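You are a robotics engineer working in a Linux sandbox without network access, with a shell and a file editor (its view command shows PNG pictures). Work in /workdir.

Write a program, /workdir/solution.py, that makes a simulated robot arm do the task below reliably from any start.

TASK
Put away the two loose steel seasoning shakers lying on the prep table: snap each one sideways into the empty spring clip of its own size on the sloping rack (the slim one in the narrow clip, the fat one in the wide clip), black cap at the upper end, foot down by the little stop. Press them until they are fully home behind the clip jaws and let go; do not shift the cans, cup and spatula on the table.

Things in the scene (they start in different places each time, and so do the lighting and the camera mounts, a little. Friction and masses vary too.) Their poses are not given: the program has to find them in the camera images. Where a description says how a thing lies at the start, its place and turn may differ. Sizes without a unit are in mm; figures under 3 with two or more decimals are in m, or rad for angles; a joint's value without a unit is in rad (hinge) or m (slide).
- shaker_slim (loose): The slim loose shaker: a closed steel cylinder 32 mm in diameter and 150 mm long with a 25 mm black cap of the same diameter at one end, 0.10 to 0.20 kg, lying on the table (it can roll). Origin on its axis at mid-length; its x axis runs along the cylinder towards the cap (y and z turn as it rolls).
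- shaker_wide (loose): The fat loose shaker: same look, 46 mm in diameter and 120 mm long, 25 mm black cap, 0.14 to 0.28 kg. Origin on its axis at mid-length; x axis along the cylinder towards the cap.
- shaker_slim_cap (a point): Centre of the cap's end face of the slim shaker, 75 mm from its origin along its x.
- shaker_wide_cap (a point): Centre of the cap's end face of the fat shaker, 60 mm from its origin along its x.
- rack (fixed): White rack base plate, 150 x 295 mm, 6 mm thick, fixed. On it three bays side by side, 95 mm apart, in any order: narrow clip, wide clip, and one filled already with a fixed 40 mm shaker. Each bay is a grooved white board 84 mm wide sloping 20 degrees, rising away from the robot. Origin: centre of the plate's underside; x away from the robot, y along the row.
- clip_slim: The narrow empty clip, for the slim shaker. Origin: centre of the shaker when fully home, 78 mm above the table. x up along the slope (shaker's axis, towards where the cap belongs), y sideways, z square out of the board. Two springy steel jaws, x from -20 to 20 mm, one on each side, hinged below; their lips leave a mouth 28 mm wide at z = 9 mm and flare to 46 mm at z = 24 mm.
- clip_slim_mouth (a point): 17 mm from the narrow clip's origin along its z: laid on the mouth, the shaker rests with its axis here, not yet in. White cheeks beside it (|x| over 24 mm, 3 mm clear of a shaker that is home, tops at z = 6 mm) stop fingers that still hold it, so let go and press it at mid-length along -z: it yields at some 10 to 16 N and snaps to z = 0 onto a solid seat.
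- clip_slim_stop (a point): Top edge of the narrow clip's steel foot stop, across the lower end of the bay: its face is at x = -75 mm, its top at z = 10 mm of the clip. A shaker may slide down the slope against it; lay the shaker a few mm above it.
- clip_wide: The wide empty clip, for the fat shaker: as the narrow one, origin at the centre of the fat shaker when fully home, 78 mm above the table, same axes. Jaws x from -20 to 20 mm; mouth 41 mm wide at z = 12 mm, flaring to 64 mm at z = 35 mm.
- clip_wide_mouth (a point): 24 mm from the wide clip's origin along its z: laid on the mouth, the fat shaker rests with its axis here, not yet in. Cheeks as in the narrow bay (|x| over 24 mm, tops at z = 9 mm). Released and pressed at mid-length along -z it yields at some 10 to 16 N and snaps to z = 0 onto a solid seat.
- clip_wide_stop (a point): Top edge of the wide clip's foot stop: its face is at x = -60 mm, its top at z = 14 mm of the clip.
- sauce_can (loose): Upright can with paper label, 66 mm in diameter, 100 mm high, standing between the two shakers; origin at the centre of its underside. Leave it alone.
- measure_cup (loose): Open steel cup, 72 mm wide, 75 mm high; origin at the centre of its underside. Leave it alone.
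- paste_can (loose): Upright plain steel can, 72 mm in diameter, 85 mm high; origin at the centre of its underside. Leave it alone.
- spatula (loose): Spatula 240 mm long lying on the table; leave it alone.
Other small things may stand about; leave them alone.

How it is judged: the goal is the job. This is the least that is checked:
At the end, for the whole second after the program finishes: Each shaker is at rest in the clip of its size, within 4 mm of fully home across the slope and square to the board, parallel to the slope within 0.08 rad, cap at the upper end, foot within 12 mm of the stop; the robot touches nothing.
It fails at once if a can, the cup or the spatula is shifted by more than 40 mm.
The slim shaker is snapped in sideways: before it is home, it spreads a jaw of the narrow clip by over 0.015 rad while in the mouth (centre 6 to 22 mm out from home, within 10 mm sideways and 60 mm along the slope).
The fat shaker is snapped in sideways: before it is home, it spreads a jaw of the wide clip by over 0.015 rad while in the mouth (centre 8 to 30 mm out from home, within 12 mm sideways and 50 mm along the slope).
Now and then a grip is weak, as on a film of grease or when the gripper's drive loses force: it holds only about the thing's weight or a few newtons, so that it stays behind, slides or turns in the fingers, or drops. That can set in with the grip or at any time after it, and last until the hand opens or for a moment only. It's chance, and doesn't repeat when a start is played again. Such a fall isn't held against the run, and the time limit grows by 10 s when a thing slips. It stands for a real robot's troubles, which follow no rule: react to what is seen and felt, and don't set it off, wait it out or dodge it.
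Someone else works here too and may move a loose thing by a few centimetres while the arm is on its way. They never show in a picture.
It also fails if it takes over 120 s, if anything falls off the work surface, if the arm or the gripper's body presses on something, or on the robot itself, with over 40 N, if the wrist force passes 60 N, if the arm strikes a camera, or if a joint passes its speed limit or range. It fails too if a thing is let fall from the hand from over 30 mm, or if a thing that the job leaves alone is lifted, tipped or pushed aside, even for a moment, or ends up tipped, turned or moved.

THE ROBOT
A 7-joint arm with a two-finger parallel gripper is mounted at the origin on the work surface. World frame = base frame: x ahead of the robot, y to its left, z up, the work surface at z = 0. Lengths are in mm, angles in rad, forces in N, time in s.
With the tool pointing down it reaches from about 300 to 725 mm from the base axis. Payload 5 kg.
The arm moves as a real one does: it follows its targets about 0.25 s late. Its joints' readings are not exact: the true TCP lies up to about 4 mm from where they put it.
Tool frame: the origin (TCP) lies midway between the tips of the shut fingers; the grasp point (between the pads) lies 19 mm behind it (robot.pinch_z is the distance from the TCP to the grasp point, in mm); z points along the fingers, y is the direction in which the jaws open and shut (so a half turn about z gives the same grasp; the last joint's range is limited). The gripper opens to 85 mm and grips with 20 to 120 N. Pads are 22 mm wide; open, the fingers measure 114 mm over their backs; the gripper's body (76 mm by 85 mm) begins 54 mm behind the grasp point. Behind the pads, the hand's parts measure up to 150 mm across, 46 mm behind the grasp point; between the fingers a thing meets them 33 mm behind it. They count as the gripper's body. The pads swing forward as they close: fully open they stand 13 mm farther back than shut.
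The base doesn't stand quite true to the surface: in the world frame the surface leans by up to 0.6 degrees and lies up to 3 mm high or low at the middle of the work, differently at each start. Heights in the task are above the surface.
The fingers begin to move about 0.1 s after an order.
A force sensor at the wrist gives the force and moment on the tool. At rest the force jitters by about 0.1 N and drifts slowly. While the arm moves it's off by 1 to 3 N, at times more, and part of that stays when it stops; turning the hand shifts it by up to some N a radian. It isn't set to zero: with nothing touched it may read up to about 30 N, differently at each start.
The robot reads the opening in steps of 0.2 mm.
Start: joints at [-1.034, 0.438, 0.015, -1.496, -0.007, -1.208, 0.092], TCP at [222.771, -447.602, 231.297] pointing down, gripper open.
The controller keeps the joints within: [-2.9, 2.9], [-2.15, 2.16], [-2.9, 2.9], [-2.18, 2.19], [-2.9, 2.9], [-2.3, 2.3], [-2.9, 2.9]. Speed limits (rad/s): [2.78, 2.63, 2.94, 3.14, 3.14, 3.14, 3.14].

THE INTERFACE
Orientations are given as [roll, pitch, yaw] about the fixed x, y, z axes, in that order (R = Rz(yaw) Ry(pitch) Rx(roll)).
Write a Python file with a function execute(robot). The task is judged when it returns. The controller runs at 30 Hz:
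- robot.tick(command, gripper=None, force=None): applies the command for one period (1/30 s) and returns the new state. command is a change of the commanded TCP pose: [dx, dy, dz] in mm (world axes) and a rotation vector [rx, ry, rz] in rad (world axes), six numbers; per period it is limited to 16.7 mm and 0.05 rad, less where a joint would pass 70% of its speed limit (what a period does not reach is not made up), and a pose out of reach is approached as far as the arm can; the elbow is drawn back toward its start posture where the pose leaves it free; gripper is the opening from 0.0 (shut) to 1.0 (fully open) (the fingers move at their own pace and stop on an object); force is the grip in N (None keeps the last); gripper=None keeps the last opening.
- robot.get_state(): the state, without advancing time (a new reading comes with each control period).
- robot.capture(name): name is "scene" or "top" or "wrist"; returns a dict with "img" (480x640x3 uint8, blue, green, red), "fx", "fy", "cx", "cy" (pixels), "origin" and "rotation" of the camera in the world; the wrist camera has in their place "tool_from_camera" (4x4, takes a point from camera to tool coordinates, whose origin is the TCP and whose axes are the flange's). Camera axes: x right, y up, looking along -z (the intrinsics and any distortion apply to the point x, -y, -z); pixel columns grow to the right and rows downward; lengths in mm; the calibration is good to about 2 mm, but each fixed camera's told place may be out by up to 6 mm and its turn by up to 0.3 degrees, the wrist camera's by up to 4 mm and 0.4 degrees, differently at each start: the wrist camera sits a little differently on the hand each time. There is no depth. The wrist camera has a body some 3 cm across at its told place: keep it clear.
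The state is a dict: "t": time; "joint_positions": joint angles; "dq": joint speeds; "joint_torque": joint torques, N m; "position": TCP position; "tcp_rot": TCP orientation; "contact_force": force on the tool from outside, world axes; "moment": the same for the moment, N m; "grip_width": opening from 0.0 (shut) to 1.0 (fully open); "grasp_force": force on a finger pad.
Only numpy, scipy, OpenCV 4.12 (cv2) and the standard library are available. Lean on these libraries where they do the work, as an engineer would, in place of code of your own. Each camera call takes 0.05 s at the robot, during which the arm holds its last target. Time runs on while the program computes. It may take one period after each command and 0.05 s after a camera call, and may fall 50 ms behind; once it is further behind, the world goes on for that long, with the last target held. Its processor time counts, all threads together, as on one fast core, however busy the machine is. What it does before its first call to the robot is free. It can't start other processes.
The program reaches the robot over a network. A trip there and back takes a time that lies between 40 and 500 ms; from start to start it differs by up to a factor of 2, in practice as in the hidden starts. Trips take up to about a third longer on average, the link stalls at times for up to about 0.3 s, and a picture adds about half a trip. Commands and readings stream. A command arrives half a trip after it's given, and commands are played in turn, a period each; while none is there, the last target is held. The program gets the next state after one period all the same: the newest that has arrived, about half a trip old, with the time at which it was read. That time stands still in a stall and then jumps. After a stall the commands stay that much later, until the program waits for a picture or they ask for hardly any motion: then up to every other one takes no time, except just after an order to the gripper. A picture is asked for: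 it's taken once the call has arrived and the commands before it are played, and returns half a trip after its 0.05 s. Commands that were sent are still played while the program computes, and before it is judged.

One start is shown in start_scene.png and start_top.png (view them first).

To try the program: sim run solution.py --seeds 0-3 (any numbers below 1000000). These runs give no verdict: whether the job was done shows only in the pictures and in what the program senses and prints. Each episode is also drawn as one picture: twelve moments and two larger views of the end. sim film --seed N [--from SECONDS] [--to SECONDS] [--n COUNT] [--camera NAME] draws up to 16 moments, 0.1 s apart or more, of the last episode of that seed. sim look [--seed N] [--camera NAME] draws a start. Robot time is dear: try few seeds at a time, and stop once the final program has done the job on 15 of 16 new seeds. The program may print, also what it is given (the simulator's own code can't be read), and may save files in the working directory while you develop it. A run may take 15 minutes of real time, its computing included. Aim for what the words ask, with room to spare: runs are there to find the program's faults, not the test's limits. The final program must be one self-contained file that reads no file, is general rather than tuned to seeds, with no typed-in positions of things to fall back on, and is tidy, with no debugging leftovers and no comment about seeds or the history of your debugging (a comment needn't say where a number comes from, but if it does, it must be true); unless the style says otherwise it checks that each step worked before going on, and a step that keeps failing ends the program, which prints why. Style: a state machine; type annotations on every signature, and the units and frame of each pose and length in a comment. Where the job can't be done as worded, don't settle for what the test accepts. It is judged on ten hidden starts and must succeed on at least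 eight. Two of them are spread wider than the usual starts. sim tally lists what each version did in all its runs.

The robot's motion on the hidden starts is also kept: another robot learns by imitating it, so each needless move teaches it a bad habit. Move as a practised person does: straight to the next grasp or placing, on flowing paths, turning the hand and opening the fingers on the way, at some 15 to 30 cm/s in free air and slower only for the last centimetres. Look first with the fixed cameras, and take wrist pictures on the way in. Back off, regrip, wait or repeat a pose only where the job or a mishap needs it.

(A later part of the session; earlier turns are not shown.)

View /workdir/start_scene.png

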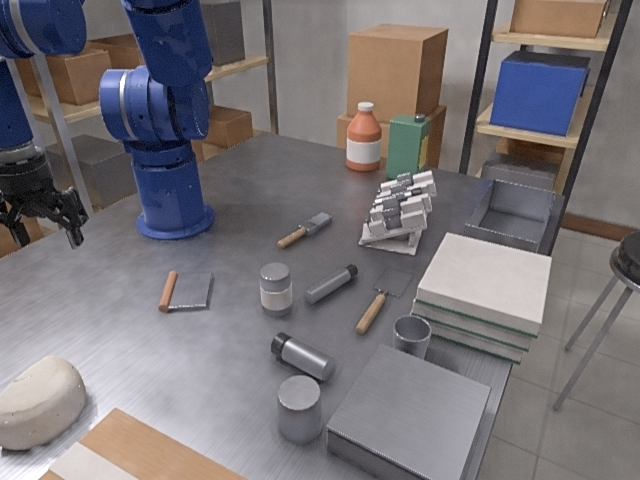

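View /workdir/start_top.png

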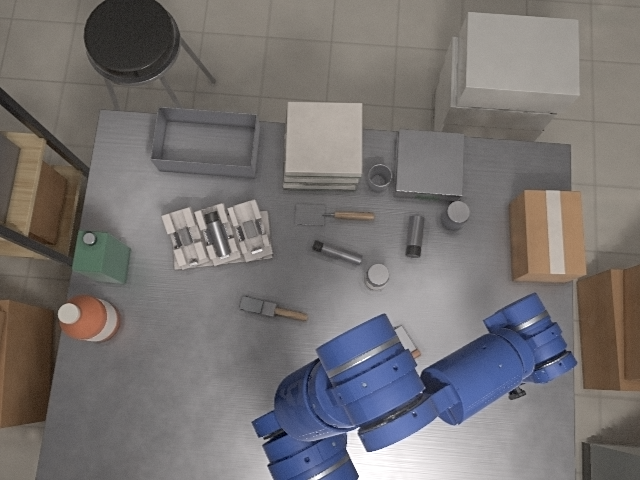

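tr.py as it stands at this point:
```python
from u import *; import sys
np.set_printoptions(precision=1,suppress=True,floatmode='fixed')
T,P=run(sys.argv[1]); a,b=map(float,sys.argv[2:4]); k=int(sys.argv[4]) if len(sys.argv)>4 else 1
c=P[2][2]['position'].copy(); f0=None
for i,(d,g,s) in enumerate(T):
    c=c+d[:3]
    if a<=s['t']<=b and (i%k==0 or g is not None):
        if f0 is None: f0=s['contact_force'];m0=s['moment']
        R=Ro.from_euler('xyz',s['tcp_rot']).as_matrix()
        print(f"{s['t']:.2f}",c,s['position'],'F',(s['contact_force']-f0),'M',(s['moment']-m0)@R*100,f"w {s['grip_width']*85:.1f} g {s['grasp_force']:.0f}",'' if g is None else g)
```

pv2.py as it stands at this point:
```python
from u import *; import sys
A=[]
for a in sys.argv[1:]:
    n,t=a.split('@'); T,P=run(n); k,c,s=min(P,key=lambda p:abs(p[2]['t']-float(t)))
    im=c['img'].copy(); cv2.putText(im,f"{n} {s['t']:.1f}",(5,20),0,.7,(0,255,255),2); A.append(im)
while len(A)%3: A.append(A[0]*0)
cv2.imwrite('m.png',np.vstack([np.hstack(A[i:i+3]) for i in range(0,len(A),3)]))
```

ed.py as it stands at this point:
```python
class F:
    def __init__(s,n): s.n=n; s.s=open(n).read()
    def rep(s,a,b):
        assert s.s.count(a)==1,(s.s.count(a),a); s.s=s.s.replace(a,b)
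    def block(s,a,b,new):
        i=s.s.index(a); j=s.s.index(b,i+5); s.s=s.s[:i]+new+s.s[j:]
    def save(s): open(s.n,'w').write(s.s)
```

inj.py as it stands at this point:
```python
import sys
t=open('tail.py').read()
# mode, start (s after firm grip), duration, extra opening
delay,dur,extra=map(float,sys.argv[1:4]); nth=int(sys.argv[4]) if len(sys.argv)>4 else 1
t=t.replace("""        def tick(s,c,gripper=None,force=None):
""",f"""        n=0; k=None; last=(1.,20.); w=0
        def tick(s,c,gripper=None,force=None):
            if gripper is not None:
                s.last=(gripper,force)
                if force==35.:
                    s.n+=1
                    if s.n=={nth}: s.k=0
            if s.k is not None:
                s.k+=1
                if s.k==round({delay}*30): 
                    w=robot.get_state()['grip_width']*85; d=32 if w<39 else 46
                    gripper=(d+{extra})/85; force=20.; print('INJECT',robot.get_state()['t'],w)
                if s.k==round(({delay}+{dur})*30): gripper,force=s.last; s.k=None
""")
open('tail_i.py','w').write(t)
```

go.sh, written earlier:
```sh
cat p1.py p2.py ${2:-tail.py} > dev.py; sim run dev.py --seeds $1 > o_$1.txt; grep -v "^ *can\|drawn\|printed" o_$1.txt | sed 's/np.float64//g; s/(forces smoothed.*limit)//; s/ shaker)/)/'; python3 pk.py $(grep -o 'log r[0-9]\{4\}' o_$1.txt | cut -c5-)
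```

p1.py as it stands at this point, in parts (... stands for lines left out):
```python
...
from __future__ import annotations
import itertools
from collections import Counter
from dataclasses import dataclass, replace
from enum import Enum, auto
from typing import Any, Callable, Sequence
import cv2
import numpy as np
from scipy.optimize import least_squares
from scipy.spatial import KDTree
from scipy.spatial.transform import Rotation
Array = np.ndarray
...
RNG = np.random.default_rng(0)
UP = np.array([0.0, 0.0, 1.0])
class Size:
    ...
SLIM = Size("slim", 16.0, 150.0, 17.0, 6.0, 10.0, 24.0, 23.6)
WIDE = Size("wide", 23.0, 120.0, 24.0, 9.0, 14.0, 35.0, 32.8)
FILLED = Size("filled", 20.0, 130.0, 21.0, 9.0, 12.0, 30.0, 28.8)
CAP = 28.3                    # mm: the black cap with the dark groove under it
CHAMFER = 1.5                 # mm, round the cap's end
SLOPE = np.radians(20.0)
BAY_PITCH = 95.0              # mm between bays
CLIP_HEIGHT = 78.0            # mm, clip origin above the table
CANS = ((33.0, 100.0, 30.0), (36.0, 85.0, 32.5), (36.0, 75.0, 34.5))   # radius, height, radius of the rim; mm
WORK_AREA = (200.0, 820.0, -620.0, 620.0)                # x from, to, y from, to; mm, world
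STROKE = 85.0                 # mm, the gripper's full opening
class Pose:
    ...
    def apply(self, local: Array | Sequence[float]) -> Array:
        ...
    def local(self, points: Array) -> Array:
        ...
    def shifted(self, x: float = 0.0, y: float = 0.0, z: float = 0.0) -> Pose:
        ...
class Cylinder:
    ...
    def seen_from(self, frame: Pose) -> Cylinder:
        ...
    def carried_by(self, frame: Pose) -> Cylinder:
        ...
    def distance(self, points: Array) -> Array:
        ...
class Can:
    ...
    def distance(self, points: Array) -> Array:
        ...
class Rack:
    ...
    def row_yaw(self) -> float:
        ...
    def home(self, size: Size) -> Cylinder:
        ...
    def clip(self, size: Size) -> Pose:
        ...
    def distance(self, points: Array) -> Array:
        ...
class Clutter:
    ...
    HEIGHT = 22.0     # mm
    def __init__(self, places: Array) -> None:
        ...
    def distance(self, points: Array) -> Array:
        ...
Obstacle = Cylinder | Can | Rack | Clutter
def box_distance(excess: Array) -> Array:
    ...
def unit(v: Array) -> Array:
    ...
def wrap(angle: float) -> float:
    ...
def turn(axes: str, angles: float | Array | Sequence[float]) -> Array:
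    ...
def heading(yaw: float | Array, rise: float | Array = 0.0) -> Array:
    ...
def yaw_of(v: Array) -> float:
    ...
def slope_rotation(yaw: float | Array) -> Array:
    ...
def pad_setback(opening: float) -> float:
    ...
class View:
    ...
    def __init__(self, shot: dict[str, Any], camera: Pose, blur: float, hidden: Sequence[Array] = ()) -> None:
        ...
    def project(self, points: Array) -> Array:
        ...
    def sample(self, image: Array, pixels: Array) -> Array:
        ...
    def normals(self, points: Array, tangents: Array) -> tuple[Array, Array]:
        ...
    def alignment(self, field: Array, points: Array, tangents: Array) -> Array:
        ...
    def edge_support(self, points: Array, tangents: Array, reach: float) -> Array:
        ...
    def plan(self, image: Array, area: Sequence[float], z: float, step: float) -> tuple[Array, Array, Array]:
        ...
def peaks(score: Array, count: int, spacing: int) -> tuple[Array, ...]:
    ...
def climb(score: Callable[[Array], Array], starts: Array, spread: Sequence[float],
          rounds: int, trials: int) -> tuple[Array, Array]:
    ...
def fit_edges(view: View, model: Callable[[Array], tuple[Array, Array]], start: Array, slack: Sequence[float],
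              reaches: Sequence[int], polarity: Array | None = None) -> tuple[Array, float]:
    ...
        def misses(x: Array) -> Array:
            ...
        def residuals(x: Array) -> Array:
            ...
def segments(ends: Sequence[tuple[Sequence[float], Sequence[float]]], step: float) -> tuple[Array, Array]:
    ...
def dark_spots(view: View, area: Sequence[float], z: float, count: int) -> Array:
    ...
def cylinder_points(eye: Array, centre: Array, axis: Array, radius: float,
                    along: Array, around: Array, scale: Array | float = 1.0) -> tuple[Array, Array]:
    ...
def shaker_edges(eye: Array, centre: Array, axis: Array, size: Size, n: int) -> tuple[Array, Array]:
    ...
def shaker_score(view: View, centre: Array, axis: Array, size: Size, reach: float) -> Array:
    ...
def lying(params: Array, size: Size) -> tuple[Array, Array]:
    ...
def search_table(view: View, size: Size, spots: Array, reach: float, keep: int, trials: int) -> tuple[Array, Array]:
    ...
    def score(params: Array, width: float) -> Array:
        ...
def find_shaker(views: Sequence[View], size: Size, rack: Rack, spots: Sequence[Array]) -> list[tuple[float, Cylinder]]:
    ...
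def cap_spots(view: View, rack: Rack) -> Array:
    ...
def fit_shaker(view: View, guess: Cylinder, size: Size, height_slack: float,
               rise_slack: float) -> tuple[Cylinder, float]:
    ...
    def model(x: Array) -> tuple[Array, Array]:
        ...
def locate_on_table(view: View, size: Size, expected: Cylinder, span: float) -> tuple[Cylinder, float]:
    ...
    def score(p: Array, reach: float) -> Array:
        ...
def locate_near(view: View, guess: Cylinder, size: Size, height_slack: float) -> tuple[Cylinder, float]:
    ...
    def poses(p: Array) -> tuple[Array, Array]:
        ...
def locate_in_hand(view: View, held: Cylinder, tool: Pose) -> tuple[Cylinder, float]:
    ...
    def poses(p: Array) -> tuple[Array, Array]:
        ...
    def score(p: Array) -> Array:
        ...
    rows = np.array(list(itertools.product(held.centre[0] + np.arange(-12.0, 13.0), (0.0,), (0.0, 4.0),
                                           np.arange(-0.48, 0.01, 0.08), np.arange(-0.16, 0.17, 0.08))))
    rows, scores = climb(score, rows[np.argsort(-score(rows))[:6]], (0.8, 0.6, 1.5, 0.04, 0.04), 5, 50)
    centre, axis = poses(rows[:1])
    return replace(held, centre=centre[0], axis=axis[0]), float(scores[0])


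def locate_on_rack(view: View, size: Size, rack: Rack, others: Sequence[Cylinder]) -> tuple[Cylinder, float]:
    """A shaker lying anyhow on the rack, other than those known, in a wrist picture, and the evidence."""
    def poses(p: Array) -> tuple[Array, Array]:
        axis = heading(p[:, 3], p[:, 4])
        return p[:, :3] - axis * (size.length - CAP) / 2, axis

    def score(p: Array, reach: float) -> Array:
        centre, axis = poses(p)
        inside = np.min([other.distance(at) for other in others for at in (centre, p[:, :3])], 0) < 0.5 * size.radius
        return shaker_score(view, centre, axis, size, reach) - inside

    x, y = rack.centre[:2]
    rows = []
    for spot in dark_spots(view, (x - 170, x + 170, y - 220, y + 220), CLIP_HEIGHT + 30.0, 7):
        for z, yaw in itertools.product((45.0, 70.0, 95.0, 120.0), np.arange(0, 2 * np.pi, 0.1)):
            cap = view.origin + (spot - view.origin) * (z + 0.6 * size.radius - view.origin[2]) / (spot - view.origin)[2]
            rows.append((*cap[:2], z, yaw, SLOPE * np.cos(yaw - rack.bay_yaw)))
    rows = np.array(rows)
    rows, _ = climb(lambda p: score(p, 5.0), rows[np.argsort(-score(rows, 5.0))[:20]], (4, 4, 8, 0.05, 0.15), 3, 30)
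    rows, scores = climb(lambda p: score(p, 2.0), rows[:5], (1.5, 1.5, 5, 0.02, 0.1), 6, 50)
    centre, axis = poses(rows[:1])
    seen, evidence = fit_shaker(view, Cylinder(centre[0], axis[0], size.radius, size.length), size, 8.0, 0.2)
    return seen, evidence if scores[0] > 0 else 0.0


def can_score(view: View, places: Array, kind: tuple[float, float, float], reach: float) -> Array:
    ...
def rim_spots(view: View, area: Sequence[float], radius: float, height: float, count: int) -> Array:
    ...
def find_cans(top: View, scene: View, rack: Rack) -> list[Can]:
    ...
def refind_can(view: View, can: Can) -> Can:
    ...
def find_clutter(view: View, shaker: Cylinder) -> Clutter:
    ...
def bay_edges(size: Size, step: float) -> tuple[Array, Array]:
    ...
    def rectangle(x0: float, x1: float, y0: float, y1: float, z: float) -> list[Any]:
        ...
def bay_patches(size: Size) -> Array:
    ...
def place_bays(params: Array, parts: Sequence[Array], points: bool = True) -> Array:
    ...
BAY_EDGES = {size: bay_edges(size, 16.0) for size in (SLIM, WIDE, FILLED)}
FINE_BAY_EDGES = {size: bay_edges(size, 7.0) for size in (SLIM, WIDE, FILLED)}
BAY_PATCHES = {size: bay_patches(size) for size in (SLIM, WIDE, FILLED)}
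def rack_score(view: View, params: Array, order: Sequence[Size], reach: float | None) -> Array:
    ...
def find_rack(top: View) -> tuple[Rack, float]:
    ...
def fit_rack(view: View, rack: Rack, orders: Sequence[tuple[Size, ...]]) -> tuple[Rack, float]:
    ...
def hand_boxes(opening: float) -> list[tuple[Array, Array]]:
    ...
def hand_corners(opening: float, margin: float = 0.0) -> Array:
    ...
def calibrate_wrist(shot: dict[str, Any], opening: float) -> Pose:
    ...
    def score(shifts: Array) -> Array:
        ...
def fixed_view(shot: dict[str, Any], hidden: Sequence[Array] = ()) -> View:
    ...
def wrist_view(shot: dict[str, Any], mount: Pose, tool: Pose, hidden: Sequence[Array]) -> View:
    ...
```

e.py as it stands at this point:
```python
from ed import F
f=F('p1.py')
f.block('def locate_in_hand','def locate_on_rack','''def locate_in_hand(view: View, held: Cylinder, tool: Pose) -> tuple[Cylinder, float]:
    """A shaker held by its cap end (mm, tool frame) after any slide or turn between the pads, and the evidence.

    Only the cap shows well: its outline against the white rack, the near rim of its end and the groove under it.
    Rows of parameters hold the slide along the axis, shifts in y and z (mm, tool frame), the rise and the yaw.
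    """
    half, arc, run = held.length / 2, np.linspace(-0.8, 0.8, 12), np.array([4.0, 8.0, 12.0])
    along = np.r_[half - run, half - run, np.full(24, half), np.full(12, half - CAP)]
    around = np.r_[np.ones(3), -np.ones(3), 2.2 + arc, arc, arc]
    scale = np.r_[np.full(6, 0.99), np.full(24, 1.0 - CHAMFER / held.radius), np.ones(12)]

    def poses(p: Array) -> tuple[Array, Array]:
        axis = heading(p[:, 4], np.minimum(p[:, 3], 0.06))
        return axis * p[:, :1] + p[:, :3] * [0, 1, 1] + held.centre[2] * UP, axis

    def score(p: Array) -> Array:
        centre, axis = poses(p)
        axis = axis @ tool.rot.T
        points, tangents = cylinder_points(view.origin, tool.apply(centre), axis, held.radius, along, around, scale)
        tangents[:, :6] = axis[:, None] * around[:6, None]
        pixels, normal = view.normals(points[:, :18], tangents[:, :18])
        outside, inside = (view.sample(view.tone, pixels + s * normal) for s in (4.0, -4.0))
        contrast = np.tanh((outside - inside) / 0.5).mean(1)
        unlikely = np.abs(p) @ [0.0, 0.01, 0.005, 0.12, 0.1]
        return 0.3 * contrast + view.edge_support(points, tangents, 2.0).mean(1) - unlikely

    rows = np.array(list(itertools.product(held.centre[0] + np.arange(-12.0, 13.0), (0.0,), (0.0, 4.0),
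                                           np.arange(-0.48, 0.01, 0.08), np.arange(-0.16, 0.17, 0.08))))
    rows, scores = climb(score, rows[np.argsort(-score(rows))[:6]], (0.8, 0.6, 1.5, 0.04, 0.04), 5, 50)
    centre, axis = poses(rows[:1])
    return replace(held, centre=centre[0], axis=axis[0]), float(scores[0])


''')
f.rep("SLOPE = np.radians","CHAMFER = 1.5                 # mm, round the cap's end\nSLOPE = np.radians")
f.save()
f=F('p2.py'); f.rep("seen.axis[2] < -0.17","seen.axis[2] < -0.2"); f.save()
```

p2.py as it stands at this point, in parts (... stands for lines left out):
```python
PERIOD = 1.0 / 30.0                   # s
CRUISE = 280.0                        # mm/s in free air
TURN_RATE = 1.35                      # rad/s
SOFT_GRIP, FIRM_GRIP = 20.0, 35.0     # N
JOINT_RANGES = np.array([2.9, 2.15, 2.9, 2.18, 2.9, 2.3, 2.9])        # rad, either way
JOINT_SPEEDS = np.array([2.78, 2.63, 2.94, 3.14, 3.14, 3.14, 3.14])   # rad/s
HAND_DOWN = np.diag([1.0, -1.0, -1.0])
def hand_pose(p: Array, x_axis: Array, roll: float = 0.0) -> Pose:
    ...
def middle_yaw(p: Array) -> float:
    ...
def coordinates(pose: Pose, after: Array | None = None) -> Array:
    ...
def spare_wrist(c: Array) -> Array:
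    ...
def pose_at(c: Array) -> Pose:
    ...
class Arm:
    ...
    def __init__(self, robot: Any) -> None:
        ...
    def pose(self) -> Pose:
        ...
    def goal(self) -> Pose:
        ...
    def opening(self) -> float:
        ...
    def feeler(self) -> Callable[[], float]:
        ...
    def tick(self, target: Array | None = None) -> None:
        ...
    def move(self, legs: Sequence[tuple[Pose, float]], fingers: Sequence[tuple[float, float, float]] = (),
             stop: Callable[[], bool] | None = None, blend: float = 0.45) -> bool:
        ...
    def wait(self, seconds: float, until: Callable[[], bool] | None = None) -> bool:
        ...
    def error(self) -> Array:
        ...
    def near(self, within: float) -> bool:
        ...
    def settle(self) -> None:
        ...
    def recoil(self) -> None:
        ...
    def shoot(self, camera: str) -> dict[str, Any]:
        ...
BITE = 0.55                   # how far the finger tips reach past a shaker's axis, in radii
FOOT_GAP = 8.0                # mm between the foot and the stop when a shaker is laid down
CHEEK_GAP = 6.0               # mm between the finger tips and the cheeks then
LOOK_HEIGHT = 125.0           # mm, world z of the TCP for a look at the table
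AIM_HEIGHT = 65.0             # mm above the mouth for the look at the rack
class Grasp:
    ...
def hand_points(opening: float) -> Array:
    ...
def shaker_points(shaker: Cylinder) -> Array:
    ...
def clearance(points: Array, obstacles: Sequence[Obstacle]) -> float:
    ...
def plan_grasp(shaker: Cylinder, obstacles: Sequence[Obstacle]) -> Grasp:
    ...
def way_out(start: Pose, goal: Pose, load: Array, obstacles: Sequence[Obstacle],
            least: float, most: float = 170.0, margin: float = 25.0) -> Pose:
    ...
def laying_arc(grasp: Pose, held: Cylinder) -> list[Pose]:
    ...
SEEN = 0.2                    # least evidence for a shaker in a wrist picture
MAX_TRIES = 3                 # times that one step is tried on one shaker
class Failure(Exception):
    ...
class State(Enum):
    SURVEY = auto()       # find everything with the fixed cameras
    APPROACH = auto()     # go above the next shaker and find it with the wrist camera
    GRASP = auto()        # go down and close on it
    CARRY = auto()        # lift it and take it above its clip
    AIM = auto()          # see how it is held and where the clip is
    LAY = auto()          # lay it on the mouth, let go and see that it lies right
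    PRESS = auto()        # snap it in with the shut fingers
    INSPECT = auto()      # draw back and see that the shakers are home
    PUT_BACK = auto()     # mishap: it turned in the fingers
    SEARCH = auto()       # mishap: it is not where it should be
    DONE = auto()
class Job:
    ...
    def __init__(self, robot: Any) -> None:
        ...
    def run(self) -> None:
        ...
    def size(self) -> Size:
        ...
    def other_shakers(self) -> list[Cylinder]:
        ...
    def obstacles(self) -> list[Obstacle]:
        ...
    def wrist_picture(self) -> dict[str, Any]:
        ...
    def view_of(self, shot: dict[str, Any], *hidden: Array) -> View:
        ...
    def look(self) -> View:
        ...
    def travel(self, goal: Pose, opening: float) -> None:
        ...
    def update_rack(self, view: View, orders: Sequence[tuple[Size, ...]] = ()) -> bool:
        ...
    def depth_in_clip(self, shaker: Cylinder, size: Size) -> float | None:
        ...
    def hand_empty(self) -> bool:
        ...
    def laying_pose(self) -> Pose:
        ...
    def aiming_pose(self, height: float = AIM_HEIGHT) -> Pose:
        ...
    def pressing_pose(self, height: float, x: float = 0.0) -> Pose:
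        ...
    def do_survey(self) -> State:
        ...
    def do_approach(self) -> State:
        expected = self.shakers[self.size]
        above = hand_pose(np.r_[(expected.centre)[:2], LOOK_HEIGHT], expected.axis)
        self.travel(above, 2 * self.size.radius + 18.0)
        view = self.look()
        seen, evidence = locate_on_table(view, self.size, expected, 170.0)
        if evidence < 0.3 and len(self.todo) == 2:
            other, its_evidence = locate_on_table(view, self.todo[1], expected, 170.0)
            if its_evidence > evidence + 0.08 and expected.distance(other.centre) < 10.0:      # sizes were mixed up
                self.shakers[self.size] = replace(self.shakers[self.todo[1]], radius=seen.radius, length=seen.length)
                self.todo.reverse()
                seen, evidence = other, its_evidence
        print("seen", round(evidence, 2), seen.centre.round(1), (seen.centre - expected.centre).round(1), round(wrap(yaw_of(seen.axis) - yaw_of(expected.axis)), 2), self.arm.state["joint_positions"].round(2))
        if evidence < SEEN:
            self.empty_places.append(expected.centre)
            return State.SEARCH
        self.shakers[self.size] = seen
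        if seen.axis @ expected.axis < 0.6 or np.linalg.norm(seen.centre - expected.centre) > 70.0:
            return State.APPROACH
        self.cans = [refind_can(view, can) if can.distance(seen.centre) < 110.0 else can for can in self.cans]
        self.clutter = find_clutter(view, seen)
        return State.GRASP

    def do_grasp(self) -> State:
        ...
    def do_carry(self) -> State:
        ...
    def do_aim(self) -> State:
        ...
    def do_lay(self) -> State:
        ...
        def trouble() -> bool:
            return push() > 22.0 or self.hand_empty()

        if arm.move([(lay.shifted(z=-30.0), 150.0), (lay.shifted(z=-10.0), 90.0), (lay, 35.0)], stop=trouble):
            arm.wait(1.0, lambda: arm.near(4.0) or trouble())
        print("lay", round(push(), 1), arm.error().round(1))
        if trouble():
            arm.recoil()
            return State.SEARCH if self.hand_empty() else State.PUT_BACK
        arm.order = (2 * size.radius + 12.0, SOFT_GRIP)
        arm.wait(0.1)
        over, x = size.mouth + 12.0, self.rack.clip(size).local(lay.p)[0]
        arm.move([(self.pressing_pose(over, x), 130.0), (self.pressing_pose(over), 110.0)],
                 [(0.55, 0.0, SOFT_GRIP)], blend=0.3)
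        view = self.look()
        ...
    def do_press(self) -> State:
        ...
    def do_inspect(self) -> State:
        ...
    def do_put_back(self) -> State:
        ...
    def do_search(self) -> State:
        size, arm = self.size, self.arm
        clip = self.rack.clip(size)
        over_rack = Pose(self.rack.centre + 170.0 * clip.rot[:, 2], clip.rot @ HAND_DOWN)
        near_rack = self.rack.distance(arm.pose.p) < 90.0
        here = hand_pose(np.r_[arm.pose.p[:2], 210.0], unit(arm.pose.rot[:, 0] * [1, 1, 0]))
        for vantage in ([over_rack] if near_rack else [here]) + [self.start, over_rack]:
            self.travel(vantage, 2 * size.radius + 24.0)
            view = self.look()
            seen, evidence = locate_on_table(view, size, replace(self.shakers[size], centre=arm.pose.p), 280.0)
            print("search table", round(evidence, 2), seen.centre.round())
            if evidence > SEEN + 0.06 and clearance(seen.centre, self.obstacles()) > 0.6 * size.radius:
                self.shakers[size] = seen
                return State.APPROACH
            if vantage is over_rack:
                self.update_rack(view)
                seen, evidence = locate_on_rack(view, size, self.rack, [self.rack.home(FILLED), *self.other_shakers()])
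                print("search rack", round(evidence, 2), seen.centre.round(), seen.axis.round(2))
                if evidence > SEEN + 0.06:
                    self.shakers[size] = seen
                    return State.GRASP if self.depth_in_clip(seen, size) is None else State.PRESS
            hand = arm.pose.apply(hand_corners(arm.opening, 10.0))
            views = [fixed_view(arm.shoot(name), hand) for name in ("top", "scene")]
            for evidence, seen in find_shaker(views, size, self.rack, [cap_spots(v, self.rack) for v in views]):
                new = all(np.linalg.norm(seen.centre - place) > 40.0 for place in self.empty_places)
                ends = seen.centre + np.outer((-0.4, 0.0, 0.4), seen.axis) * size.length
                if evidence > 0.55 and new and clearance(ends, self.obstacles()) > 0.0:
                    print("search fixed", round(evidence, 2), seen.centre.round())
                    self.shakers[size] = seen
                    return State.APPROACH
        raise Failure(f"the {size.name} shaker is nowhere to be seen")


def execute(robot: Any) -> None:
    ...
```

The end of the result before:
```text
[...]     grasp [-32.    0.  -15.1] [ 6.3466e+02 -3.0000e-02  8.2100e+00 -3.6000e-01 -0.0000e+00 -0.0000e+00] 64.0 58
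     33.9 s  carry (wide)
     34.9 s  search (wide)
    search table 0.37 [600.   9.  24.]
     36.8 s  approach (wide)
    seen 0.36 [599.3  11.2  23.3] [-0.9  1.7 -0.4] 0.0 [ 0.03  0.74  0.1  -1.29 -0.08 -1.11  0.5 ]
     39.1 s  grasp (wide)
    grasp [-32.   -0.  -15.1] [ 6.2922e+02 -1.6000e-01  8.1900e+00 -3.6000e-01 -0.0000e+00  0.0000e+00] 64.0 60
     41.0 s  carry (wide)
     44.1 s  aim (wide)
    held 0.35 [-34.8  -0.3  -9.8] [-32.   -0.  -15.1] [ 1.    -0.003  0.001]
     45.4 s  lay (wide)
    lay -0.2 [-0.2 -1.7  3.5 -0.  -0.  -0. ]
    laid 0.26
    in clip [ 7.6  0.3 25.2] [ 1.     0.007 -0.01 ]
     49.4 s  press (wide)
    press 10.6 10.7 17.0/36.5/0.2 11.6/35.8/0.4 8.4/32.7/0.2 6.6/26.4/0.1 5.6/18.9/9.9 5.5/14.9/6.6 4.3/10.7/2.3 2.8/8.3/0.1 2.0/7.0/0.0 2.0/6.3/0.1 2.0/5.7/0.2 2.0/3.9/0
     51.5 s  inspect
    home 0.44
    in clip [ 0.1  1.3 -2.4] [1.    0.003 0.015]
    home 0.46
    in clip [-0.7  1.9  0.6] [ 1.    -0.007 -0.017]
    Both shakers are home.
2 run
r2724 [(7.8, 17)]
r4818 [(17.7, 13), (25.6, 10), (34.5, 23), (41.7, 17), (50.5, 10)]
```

```bash
cd /workdir && python3 tr.py r4818 32.9 35.3 2 | cut -c1-140;  python3 tr.py r4818 40.3 42.3 2 | cut -c1-140; python3 pv2.py r2724@12 r4818@12 r4818@15 r4818@29.5 r4818@31.8 r4818@36.6; sim film --seed 18 --from 8.4 --to 11.4 --n 16 --camera scene; grep -i "fall\|seed" o_18-19.txt
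```

View /workdir/m.png

```text
32.95 [634.7  -0.0  27.6] [604.7   9.8 117.9] F [0.0 0.0 0.0] M [0.0 0.0 0.0] w 64.0 g 0 
33.02 [634.7  -0.0  21.6] [610.6   8.2 109.3] F [ 0.1 -0.8 -0.6] M [ 0.1  2.8 -0.4] w 64.0 g 0 
33.06 [634.7  -0.0  17.1] [614.4   7.0 102.4] F [ 1.0 -0.3 -0.4] M [ 1.6  4.5 -0.4] w 64.0 g 0 
33.16 [634.7  -0.0  13.5] [621.4   4.1  83.5] F [ 0.3 -1.1 -0.8] M [ 0.3  5.7 -1.2] w 64.0 g 0 
33.23 [634.7  -0.0  10.8] [624.7   2.4  71.2] F [ 0.2 -1.2 -1.3] M [ 0.6  4.8 -0.5] w 64.0 g 0 
33.29 [634.7  -0.0   9.1] [627.6   1.2  59.9] F [ 0.0 -1.2 -1.3] M [ 0.3  4.8 -0.8] w 64.0 g 0 
33.36 [634.7  -0.0   8.4] [629.7   0.3  50.3] F [ 0.3 -1.1 -1.2] M [ 0.2  4.4 -0.9] w 64.0 g 0 
33.41 [634.7  -0.0   8.2] [630.9  -0.0  44.2] F [ 0.5 -1.0 -1.5] M [-0.7  4.5 -0.7] w 64.0 g 0 
33.49 [634.7  -0.0   8.2] [633.1  -0.2  35.8] F [ 0.4 -1.3 -0.9] M [ 0.6  4.3 -0.8] w 64.0 g 0 
33.56 [634.7  -0.0   8.2] [634.8  -0.2  30.3] F [ 0.3 -0.8 -1.3] M [ 0.6  3.0 -0.6] w 64.0 g 0 
33.62 [634.7  -0.0   8.2] [636.2  -0.0  25.5] F [ 0.3 -1.1 -0.7] M [ 0.3  2.7 -1.6] w 64.0 g 0 
33.69 [634.7  -0.0   8.2] [637.4   0.1  21.5] F [ 0.2 -1.7 -1.0] M [ 0.3  3.0 -1.2] w 64.0 g 0 
33.76 [634.7  -0.0   8.2] [637.6   0.0  17.9] F [ 0.3 -1.0 -1.0] M [ 1.2  5.2 -1.7] w 64.0 g 0 
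33.80 [634.7  -0.0   8.2] [637.1  -0.0  15.8] F [ 0.3 -1.1 -1.1] M [ 0.3  3.2 -0.8] w 64.0 g 0 
33.88 [634.7  -0.0   8.2] [635.9  -0.2  12.9] F [ 0.2 -0.9 -0.9] M [-1.1  2.3 -0.4] w 64.0 g 0 
33.95 [634.7  -0.0   8.3] [635.4  -0.3  11.2] F [ 0.3 -1.2 -0.8] M [-0.7  2.5 -0.3] w 64.0 g 0 0.0
34.02 [634.7  -0.0   9.1] [635.4  -0.3  10.5] F [ 0.2 -1.2 -0.8] M [ 1.0  3.9 -0.3] w 64.0 g 0 
34.08 [634.7  -0.0  11.4] [635.5  -0.3  10.1] F [ 0.2 -1.1 -0.9] M [ 0.1  4.0 -0.7] w 64.0 g 0 
34.16 [634.7  -0.0  16.0] [635.4  -0.3   9.8] F [ 0.1 -1.2 -0.5] M [ 0.4  3.1 -0.2] w 64.0 g 0 
34.21 [634.7  -0.0  23.3] [635.3  -0.3   9.6] F [ 0.2 -1.1 -0.8] M [-0.2  3.7 -0.2] w 64.0 g 0 
34.29 [634.7  -0.0  33.3] [635.1  -0.3   9.2] F [ 0.2 -1.1 -0.8] M [ 0.3  3.3 -0.2] w 64.0 g 0 
34.35 [634.7  -0.0  45.2] [635.0  -0.4   9.0] F [ 0.1 -1.0 -0.7] M [-0.3  3.2 -0.1] w 64.0 g 0 0.0
34.42 [634.6  -0.0  58.2] [634.8  -0.4   8.8] F [ 0.2 -1.1 -1.0] M [-0.1  3.2 -0.7] w 59.3 g 0 
34.49 [634.6  -0.0  71.5] [634.7  -0.3   8.6] F [ 0.3 -0.2  1.0] M [42.2 11.1 -0.3] w 49.8 g 1 
34.54 [634.6  -0.0  84.8] [634.8  -0.3   8.6] F [-1.3 -0.5 11.3] M [ -3.5 -39.0  -0.9] w 45.2 g 20 
34.60 [634.6  -0.0  98.1] [634.9  -0.4   8.6] F [-5.1  0.1 20.5] M [-11.3 -96.3  -0.3] w 45.2 g 21 
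34.68 [634.6   0.1 111.3] [634.9  -0.2   9.3] F [ 1.2  0.9 -2.6] M [31.0  6.0  6.9] w 45.1 g 21 
34.73 [634.2   0.7 124.1] [633.1  -0.1  11.5] F [ 0.0 -0.9 -3.3] M [ 3.2  6.6 -0.9] w 45.1 g 21 
34.83 [633.0   3.0 135.6] [630.0  -0.0  21.0] F [-0.5 -1.2 -1.8] M [-0.7  3.2 -0.4] w 45.5 g 3 
34.88 [630.4   7.8 145.0] [629.7  -0.3  30.8] F [ 0.1 -0.6 -1.1] M [-3.4  1.2 -0.6] w 41.0 g 1 
34.96 [628.4  11.5 148.7] [632.1  -0.4  46.6] F [ 0.5 -0.6 -1.1] M [ 0.8  5.1 -0.5] w 29.2 g 0 0.8235294117647058
35.00 [628.4  11.4 149.2] [633.5  -0.4  55.5] F [ 0.5 -0.7 -0.8] M [ 1.0  6.5 -1.0] w 22.5 g 0 
35.09 [628.5  11.0 151.1] [634.6  -0.4  73.8] F [-0.3 -1.5 -1.3] M [ 1.0  4.5 -1.4] w 7.9 g 0 
35.15 [628.7  10.1 155.7] [634.5  -0.4  84.8] F [ 0.2 -0.8 -0.9] M [-0.5  3.0 -0.7] w 0.5 g 0 
35.22 [629.0   8.6 163.6] [634.4  -0.2  97.3] F [ 0.0 -1.0 -0.6] M [-0.5  4.5 -1.2] w 0.0 g 0 
35.27 [629.4   6.5 174.3] [634.3   0.3 108.1] F [-0.6 -0.8 -1.2] M [-1.5  4.7 -0.9] w 0.0 g 0 
40.33 [629.2  -0.2   9.5] [622.0   0.9  63.8] F [0.0 0.0 0.0] M [0.0 0.0 0.0] w 64.0 g 0 
40.33 [629.2  -0.2   8.5] [622.3   0.7  62.4] F [-0.3 -0.2  0.1] M [ 1.7 -0.2  0.2] w 64.0 g 0 
40.46 [629.2  -0.2   8.2] [625.4  -0.3  43.7] F [ 0.3  0.6 -0.5] M [-0.4 -0.7  0.8] w 64.0 g 0 
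40.52 [629.2  -0.2   8.2] [627.0  -0.4  36.2] F [-0.0  0.7  0.3] M [ 0.9 -1.5  0.1] w 64.0 g 0 
40.59 [629.2  -0.2   8.2] [628.5  -0.4  30.1] F [ 0.1  0.6 -0.2] M [ 0.7 -1.0  0.3] w 64.0 g 0 
40.66 [629.2  -0.2   8.2] [629.7  -0.3  25.3] F [-0.2  0.4  0.1] M [-0.3 -2.3  0.5] w 64.0 g 0 
40.71 [629.2  -0.2   8.2] [630.4  -0.3  22.4] F [-0.2  0.9  0.2] M [-0.3 -2.5  0.1] w 64.0 g 0 
40.76 [629.2  -0.2   8.2] [631.1  -0.3  20.0] F [ 0.3  1.2 -0.2] M [-0.3 -1.7 -0.6] w 64.0 g 0 
40.85 [629.2  -0.2   8.2] [632.0  -0.3  16.4] F [ 0.1  0.6 -0.1] M [ 0.5 -2.5  0.7] w 64.0 g 0 
40.88 [629.2  -0.2   8.2] [632.1  -0.3  15.6] F [0.8 0.7 0.2] M [-0.0  0.3  0.1] w 64.0 g 0 
40.99 [629.2  -0.2   8.2] [630.8  -0.4  12.0] F [ 0.2  0.5 -0.0] M [-0.3 -1.3  0.2] w 64.0 g 0 
41.05 [629.2  -0.2   8.3] [630.2  -0.5  10.9] F [0.1 0.5 0.2] M [ 0.4 -2.7  0.4] w 64.0 g 0 0.0
41.11 [629.2  -0.2   9.1] [630.0  -0.5  10.2] F [0.1 0.4 0.1] M [ 0.8 -2.5  0.0] w 64.0 g 0 
41.17 [629.2  -0.2  11.4] [629.9  -0.6   9.9] F [0.3 0.5 0.1] M [-0.0 -2.3  0.2] w 64.0 g 0 
41.22 [629.2  -0.2  16.0] [629.9  -0.6   9.7] F [0.1 0.7 0.2] M [ 0.3 -0.7  0.4] w 64.0 g 0 
41.33 [629.2  -0.2  23.3] [629.8  -0.7   9.4] F [0.1 0.5 0.2] M [ 0.7 -1.5 -0.2] w 64.0 g 0 
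41.39 [629.2  -0.2  33.3] [629.7  -0.7   9.2] F [0.1 0.4 0.2] M [-0.6 -1.5  0.3] w 64.0 g 0 
41.42 [629.2  -0.2  45.2] [629.6  -0.7   9.2] F [ 0.2  0.4 -0.0] M [-0.2 -1.0  0.3] w 64.0 g 0 0.0
41.48 [629.2  -0.2  58.1] [629.5  -0.7   9.1] F [ 0.3  0.5 -0.0] M [ 1.0 -0.9  0.6] w 62.6 g 0 
41.59 [629.2  -0.2  71.4] [629.5  -0.8   9.1] F [1.2 0.6 0.6] M [3.1 4.5 0.9] w 46.0 g 0 
41.66 [629.2  -0.2  84.8] [629.6  -0.8   9.1] F [-1.3 -0.7 15.5] M [-33.5 -17.9   2.8] w 45.1 g 21 
41.73 [629.2  -0.2  98.1] [629.6  -0.7   9.1] F [-2.3 -2.3 15.8] M [-71.6 -25.0   2.3] w 45.1 g 21 
41.78 [629.1  -0.1 111.3] [628.6  -0.7   9.9] F [-0.0  0.4 -2.7] M [ 0.4 10.3  0.5] w 44.5 g 42 
41.82 [628.8   0.6 124.1] [627.1  -0.7  11.2] F [ 0.0  0.6 -3.3] M [1.4 5.7 1.0] w 44.5 g 42 
41.92 [627.6   2.9 135.6] [623.7  -1.1  21.4] F [-0.1  1.0 -3.5] M [-1.5  0.3  0.5] w 44.5 g 42 
41.98 [625.0   7.8 145.0] [624.9  -1.5  33.8] F [-0.4  0.7 -2.9] M [-0.2  4.4 -0.2] w 44.5 g 42 
42.02 [620.7  16.0 151.7] [626.3  -1.6  41.0] F [ 0.1 -0.3 -2.3] M [-0.6  6.7  0.7] w 44.5 g 42 
42.12 [614.6  27.5 155.7] [629.8  -1.6  63.5] F [ 0.4  0.5 -1.6] M [1.4 8.5 0.7] w 44.5 g 42 
42.18 [607.1  41.7 157.6] [629.9  -1.7  73.8] F [ 0.2  0.5 -1.7] M [ 0.5  6.2 -0.1] w 44.5 g 42 
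42.22 [598.8  57.5 158.2] [629.7  -1.7  79.4] F [ 0.2  0.1 -2.1] M [0.6 4.5 1.2] w 44.5 g 42 
picture: /workdir/pics/part_2_18.png
seed 18: ran (14.19 s, 1.21 s of it while the program computed)
seed 19: ran (55.64 s, 2.23 s of it while the program computed)
seed 18 drawn, picture: /workdir/pics/film_48_18.png
seed 19 drawn, picture: /workdir/pics/film_48_19.png
```

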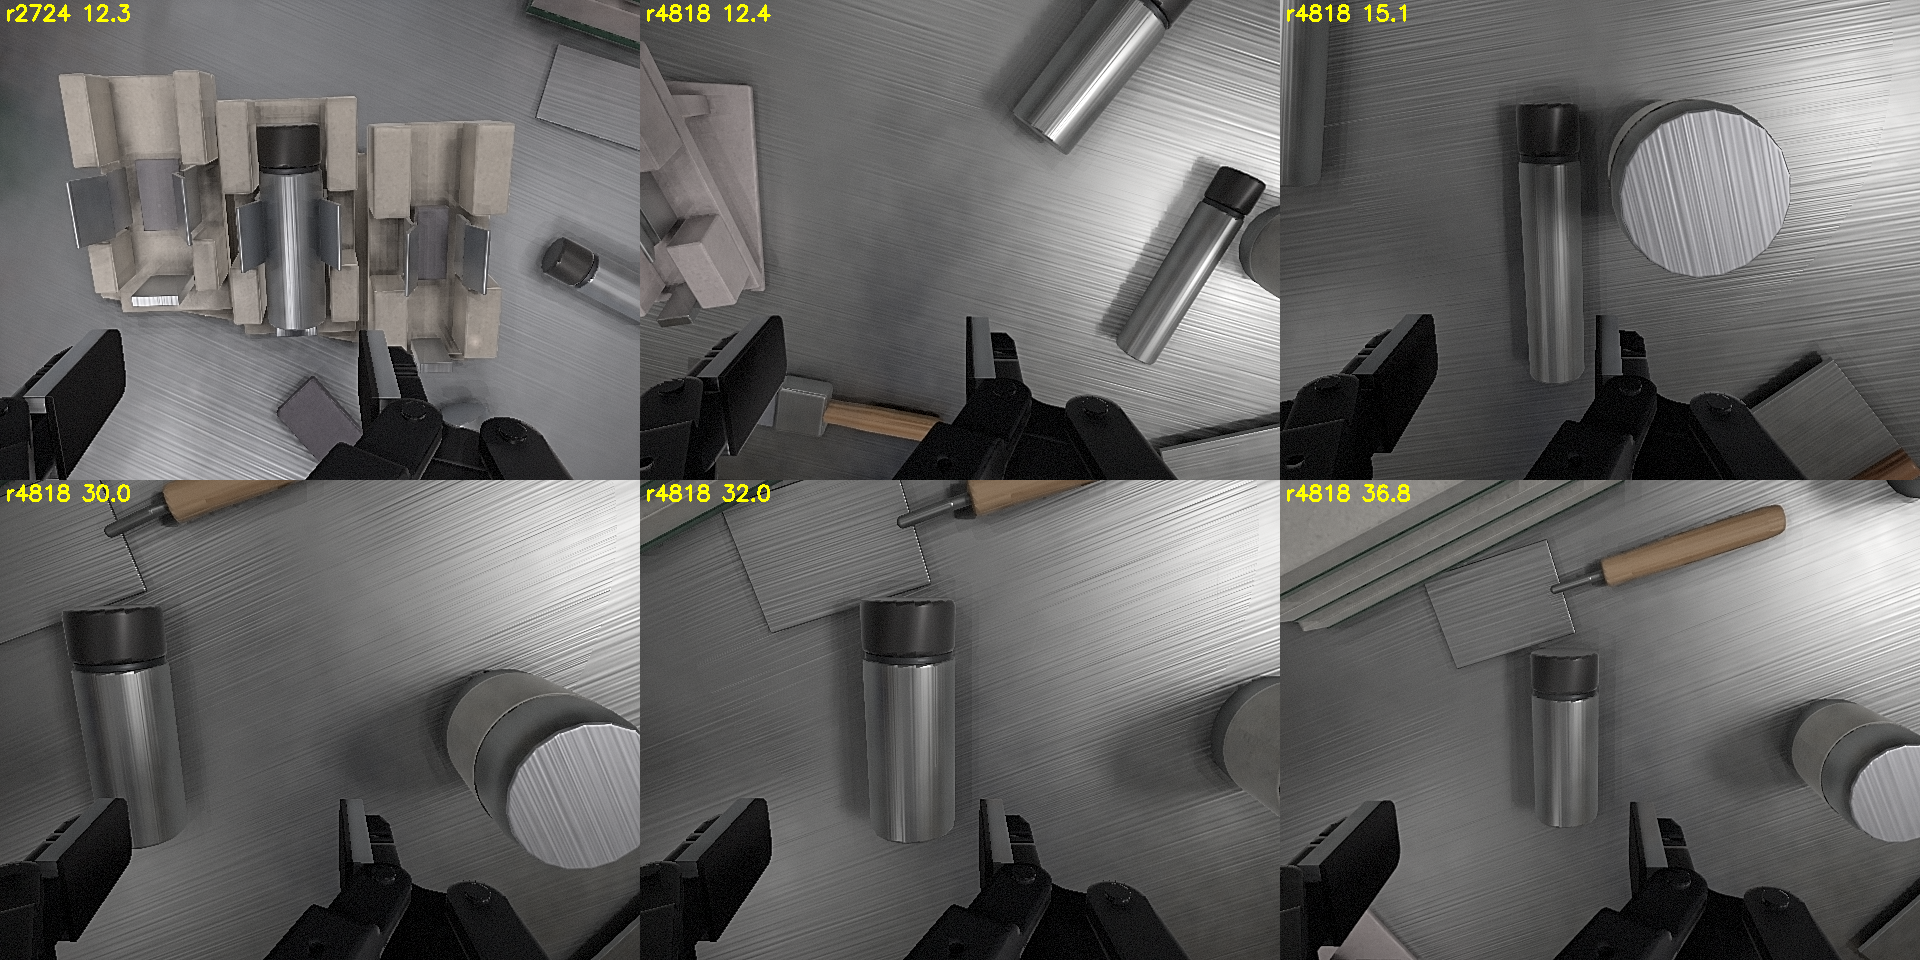

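View /workdir/pics/part_2_18.png

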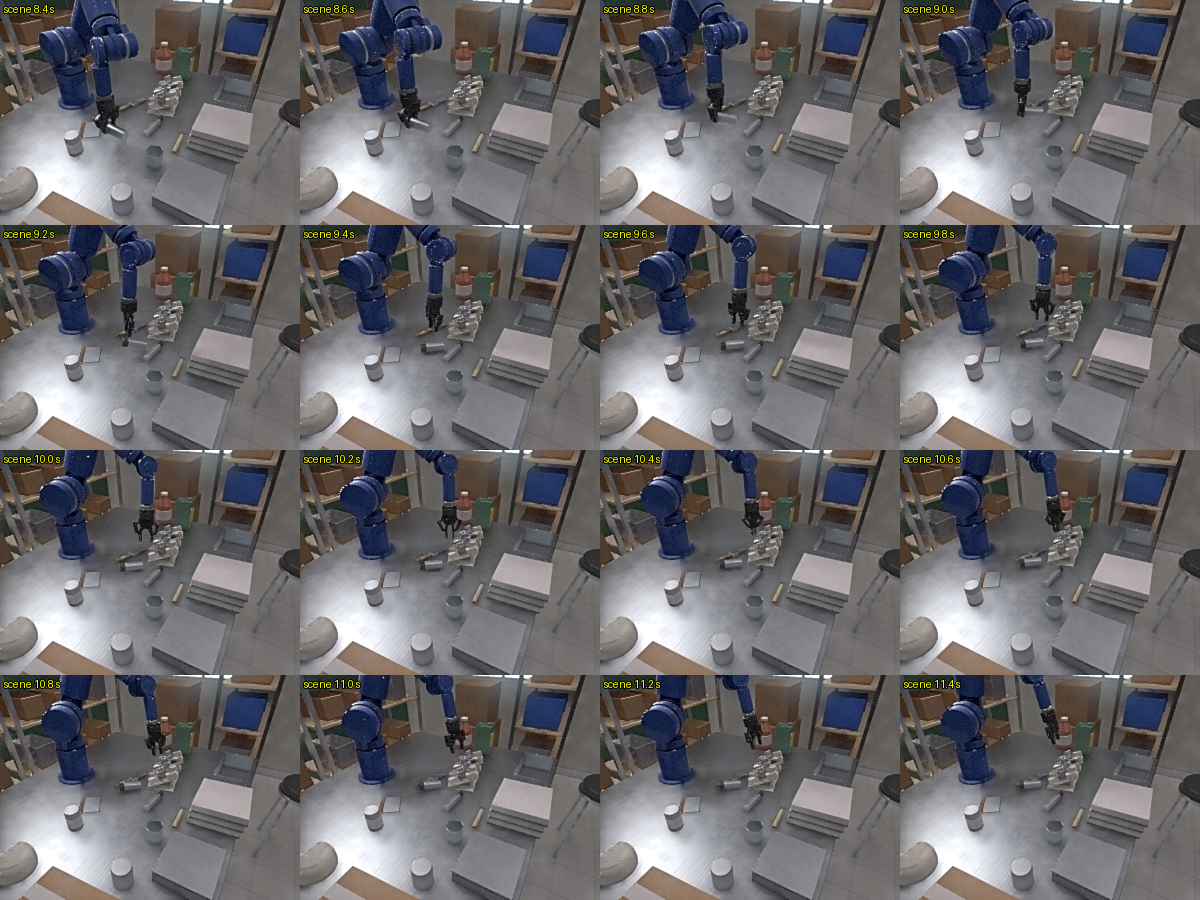

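```bash
cd /workdir && cat > e.py <<'E'
from ed import F
f=F('p1.py')
f.rep('''def locate_on_rack(view: View, size: Size, rack: Rack, others: Sequence[Cylinder]) -> tuple[Cylinder, float]:
    """A shaker lying anyhow on the rack, other than those known, in a wrist picture, and the evidence."""''',
'''def locate_on_rack(view: View, size: Size, rack: Rack) -> tuple[Cylinder, float]:
    """A shaker lying anyhow on the rack in a wrist picture, and the evidence for it."""''')
f.rep('''        centre, axis = poses(p)
        inside = np.min([other.distance(at) for other in others for at in (centre, p[:, :3])], 0) < 0.5 * size.radius
        return shaker_score(view, centre, axis, size, reach) - inside
''','''        return shaker_score(view, *poses(p), size, reach)
''')
f.rep('''    rows, scores = climb(lambda p: score(p, 2.0), rows[:5], (1.5, 1.5, 5, 0.02, 0.1), 6, 50)
    centre, axis = poses(rows[:1])
    seen, evidence = fit_shaker(view, Cylinder(centre[0], axis[0], size.radius, size.length), size, 8.0, 0.2)
    return seen, evidence if scores[0] > 0 else 0.0
''','''    rows, _ = climb(lambda p: score(p, 2.0), rows[:5], (1.5, 1.5, 5, 0.02, 0.1), 6, 50)
    centre, axis = poses(rows[:1])
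    return fit_shaker(view, Cylinder(centre[0], axis[0], size.radius, size.length), size, 8.0, 0.2)
''')
f.save()
f=F('p2.py')
f.rep('''            view = self.look()
            seen, evidence = locate_on_table(view, size, replace(''','''            known = [shaker_points(other) for other in (self.rack.home(FILLED), *self.other_shakers())]
            view = self.view_of(self.wrist_picture(), *known)
            seen, evidence = locate_on_table(view, size, replace(''')
f.rep("size, self.rack, [self.rack.home(FILLED), *self.other_shakers()])","size, self.rack)")
f.save()
E
python3 e.py; python3 inj.py 1.0 1.0 -0.05; bash go.sh 18 tail_i.py | cut -c1-170 | grep -v "^ *rack\|^ *\[(\|^ *wrist\|recan";  python3 inj.py 4.3 0.6 6; bash go.sh 20 tail_i.py | cut -c1-170 | grep -v "^ *rack\|^ *\[(\|^ *wrist\|recan"; python3 inj.py 0.9 1.5 -0.35; bash go.sh 21 tail_i.py | cut -c1-170 | grep -v "^ *rack\|^ *\[(\|^ *wrist\|recan"
```

```text
seed 18: ran (46.34 s, 2.15 s of it while the program computed)
  peaks : {'wrist_N': 13.35, 'joint_speed': 0.56}; upsets: ['shaker_slim was moved 35 mm at 4.7 s']
    log r3689
      0.0 s  survey
      1.3 s  approach (wide)
    seen 0.37 [ 452.2 -226.1   22.3] [-4.9 -6.4 -0.7] 0.01 [-0.18  0.68 -0.3  -1.51  0.22 -0.99  2.75]
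      5.2 s  grasp (wide)
    grasp [-32.    0.  -15.1] [ 420.47 -221.64    7.12   -3.28    0.      0.  ] 64.0 51
      7.1 s  carry (wide)
    INJECT 8.45 44.62997658079625
     10.0 s  search (wide)
    search table 0.1 [588.  36.  23.]
    search rack 0.15 [528.   3.  33.] [0.2  0.98 0.01]
    search fixed 0.74 [366.  40.  23.]
     13.3 s  approach (wide)
    seen 0.36 [361.8  35.2  24.2] [-3.9 -4.9  1.2] 0.04 [ 0.51  0.44 -0.36 -1.95  0.22 -0.79  2.49]
     17.3 s  grasp (wide)
    grasp [ 46.    0.  -15.1] [396.63  65.27   9.11  -2.43   0.     0.  ] 64.0 22
     19.2 s  carry (wide)
     22.5 s  aim (wide)
     23.5 s  lay (wide)
    lay -0.1 [-1.  -0.7  3.3 -0.  -0.   0. ]
    laid 0.32
    in clip [ 1.8  0.9 21.8] [1.    0.003 0.004]
     27.1 s  press (wide)
    press 8.7 13.0 17.4/34.6/-0.2 11.9/33.2/0.3 8.6/29.1/-0.1 6.7/23.5/0.0 5.6/18.6/7.3 5.5/13.0/2.8 4.3/9.5/-0.2 4.0/7.7/0.0 4.0/6.7/0.1 4.0/5.9/0.1
     28.9 s  approach (slim)
    seen 0.3 [540.6 -24.8  14.7] [25.6 12.  -1.3] -0.0 [-0.07  0.56  0.12 -1.63 -0.08 -0.96 -1.44]
     32.2 s  grasp (slim)
    grasp [-32.   -0.   -9.5] [542.34   7.11   5.14   1.52   0.     0.  ] 50.0 35
     34.1 s  carry (slim)
     36.2 s  aim (slim)
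    held 0.53 [-33.7   0.7  -9.8] [-32.   -0.   -9.5] [ 0.999 -0.03   0.013]
     37.2 s  lay (slim)
    lay -0.1 [-0.8 -0.8  3.2  0.  -0.  -0. ]
    laid 0.38
    in clip [ 2.5 -0.1 15.5] [ 1.     0.002 -0.005]
     40.9 s  press (slim)
    press 8.2 9.7 11.8/28.6/0.0 8.5/28.4/0.1 6.7/26.3/0.2 5.6/19.8/0.5 5.5/13.2/7.0 5.0/9.7/2.9 3.8/7.5/0.4 3.4/6.6/0.1 3.4/6.2/0.2 3.4/5.3/0.1
     42.6 s  inspect
    home 0.44
    in clip [0.1 2.3 0.7] [ 1.    -0.001  0.007]
    home 0.4
    in clip [-0.5  1.8 -2. ] [ 1.     0.008 -0.001]
    Both shakers are home.
1 run
r3689 [(7.7, 18), (19.8, 20), (28.1, 8), (34.8, 8)]
seed 20: ran (45.17 s, 2.24 s of it while the program computed)
  peaks : {'wrist_N': 10.61, 'joint_speed': 0.45}; upsets: ['shaker_slim was moved 26 mm at 2.8 s']
    log r7465
      0.0 s  survey
      1.1 s  approach (slim)
    seen 0.45 [ 367.9 -329.7   15.7] [-26.6  15.7  -0.3] -0.0 [-0.39  0.77 -0.43 -1.41  0.34 -1.04  2.86]
      5.1 s  grasp (slim)
    grasp [-32.   -0.   -9.5] [ 344.07 -308.27    6.1     2.41    0.      0.  ] 50.0 60
      6.9 s  carry (slim)
     11.3 s  aim (slim)
    INJECT 11.6083 31.01405152224824
    held 0.23 [-36.8  -7.7  -3.4] [-32.   -0.   -9.5] [ 0.959  0.233 -0.162]
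     12.4 s  put_back (slim)
     13.2 s  search (slim)
    search table 0.18 [642. 218.  16.]
    search rack 0.25 [640. 243.  57.] [-0.89 -0.46  0.02]
    search fixed 0.58 [388. 281.  16.]
     16.1 s  approach (slim)
    seen 0.34 [382.3 287.3  14.1] [-5.9  6.  -1.9] 0.05 [ 0.66  0.5   0.07 -1.75 -0.05 -0.9   0.13]
     18.5 s  grasp (slim)
    grasp [-32.   -0.   -9.5] [407.17 307.36   4.52   0.68   0.     0.  ] 50.0 41
     20.3 s  carry (slim)
     21.9 s  aim (slim)
    held 0.56 [-30.9   0.2  -4.3] [-32.   -0.   -9.5] [ 1.    -0.01   0.002]
     22.8 s  lay (slim)
    lay 0.1 [-1.3 -1.4  3.4  0.   0.  -0. ]
    laid 0.36
    in clip [ 4.8  0.4 17. ] [ 0.999  0.01  -0.043]
     26.4 s  press (slim)
    press 9.5 9.4 10.9/30.4/-0.3 8.0/30.0/0.5 6.4/23.8/0.3 5.5/15.1/9.5 5.2/10.2/3.7 3.9/7.8/0.3 3.2/6.8/-0.3 3.2/6.2/-0.1 3.2/5.2/0.0
     28.1 s  approach (wide)
    seen 0.46 [586.3  -5.5  23.6] [-2.1  2.2  0.6] -0.01 [-0.07  0.69  0.22 -1.39 -0.16 -1.08 -1.52]
     31.6 s  grasp (wide)
    grasp [-32.   -0.  -15.1] [582.58  26.31   8.47   1.69  -0.     0.  ] 64.0 42
     33.3 s  carry (wide)
     35.2 s  aim (wide)
    held 0.53 [-33.    0.9 -13. ] [-32.   -0.  -15.1] [ 0.999 -0.037  0.028]
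     36.3 s  lay (wide)
    lay 1.4 [-0.8 -0.6  3.2  0.  -0.  -0. ]
    laid 0.38
    in clip [ 7.4 -0.4 26.9] [ 1.     0.009 -0.024]
     40.0 s  press (wide)
    press 9.6 15.3 16.9/35.9/-0.1 11.5/36.0/0.3 8.3/31.0/0.4 6.6/24.2/9.6 5.5/15.3/2.5 5.5/11.1/-0.1 5.5/8.6/0.1 5.5/7.2/-0.1
     41.5 s  inspect
    home 0.47
    in clip [-0.3  0.4 -0.9] [ 1.     0.002 -0.021]
    home 0.37
    in clip [2.2 2.  6. ] [1.    0.02  0.021]
    Both shakers are home.
1 run
r7465 [(7.5, 12), (20.8, 16), (27.4, 9), (33.8, 19), (40.9, 9)]
seed 21: stopped at 10.33 s: the force at the wrist passed 60 N (10.33 s, 0.63 s of it while the program computed)
  peaks : {'wrist_N': 61.64, 'joint_speed': 0.21}
    log r0138
      0.0 s  survey
      1.2 s  approach (wide)
    seen 0.4 [ 434.8 -425.4   25.4] [ -6.2 -11.4   2.4] 0.05 [-0.78  0.74  0.17 -1.3  -0.13 -1.12  0.14]
      4.3 s  grasp (wide)
    grasp [-32.    0.  -15.1] [ 459.52 -445.72   10.3    -0.69    0.      0.  ] 64.0 60
      6.1 s  carry (wide)
    INJECT 7.3667 44.62997658079625
1 run
r0138 [(6.7, 10)]
```

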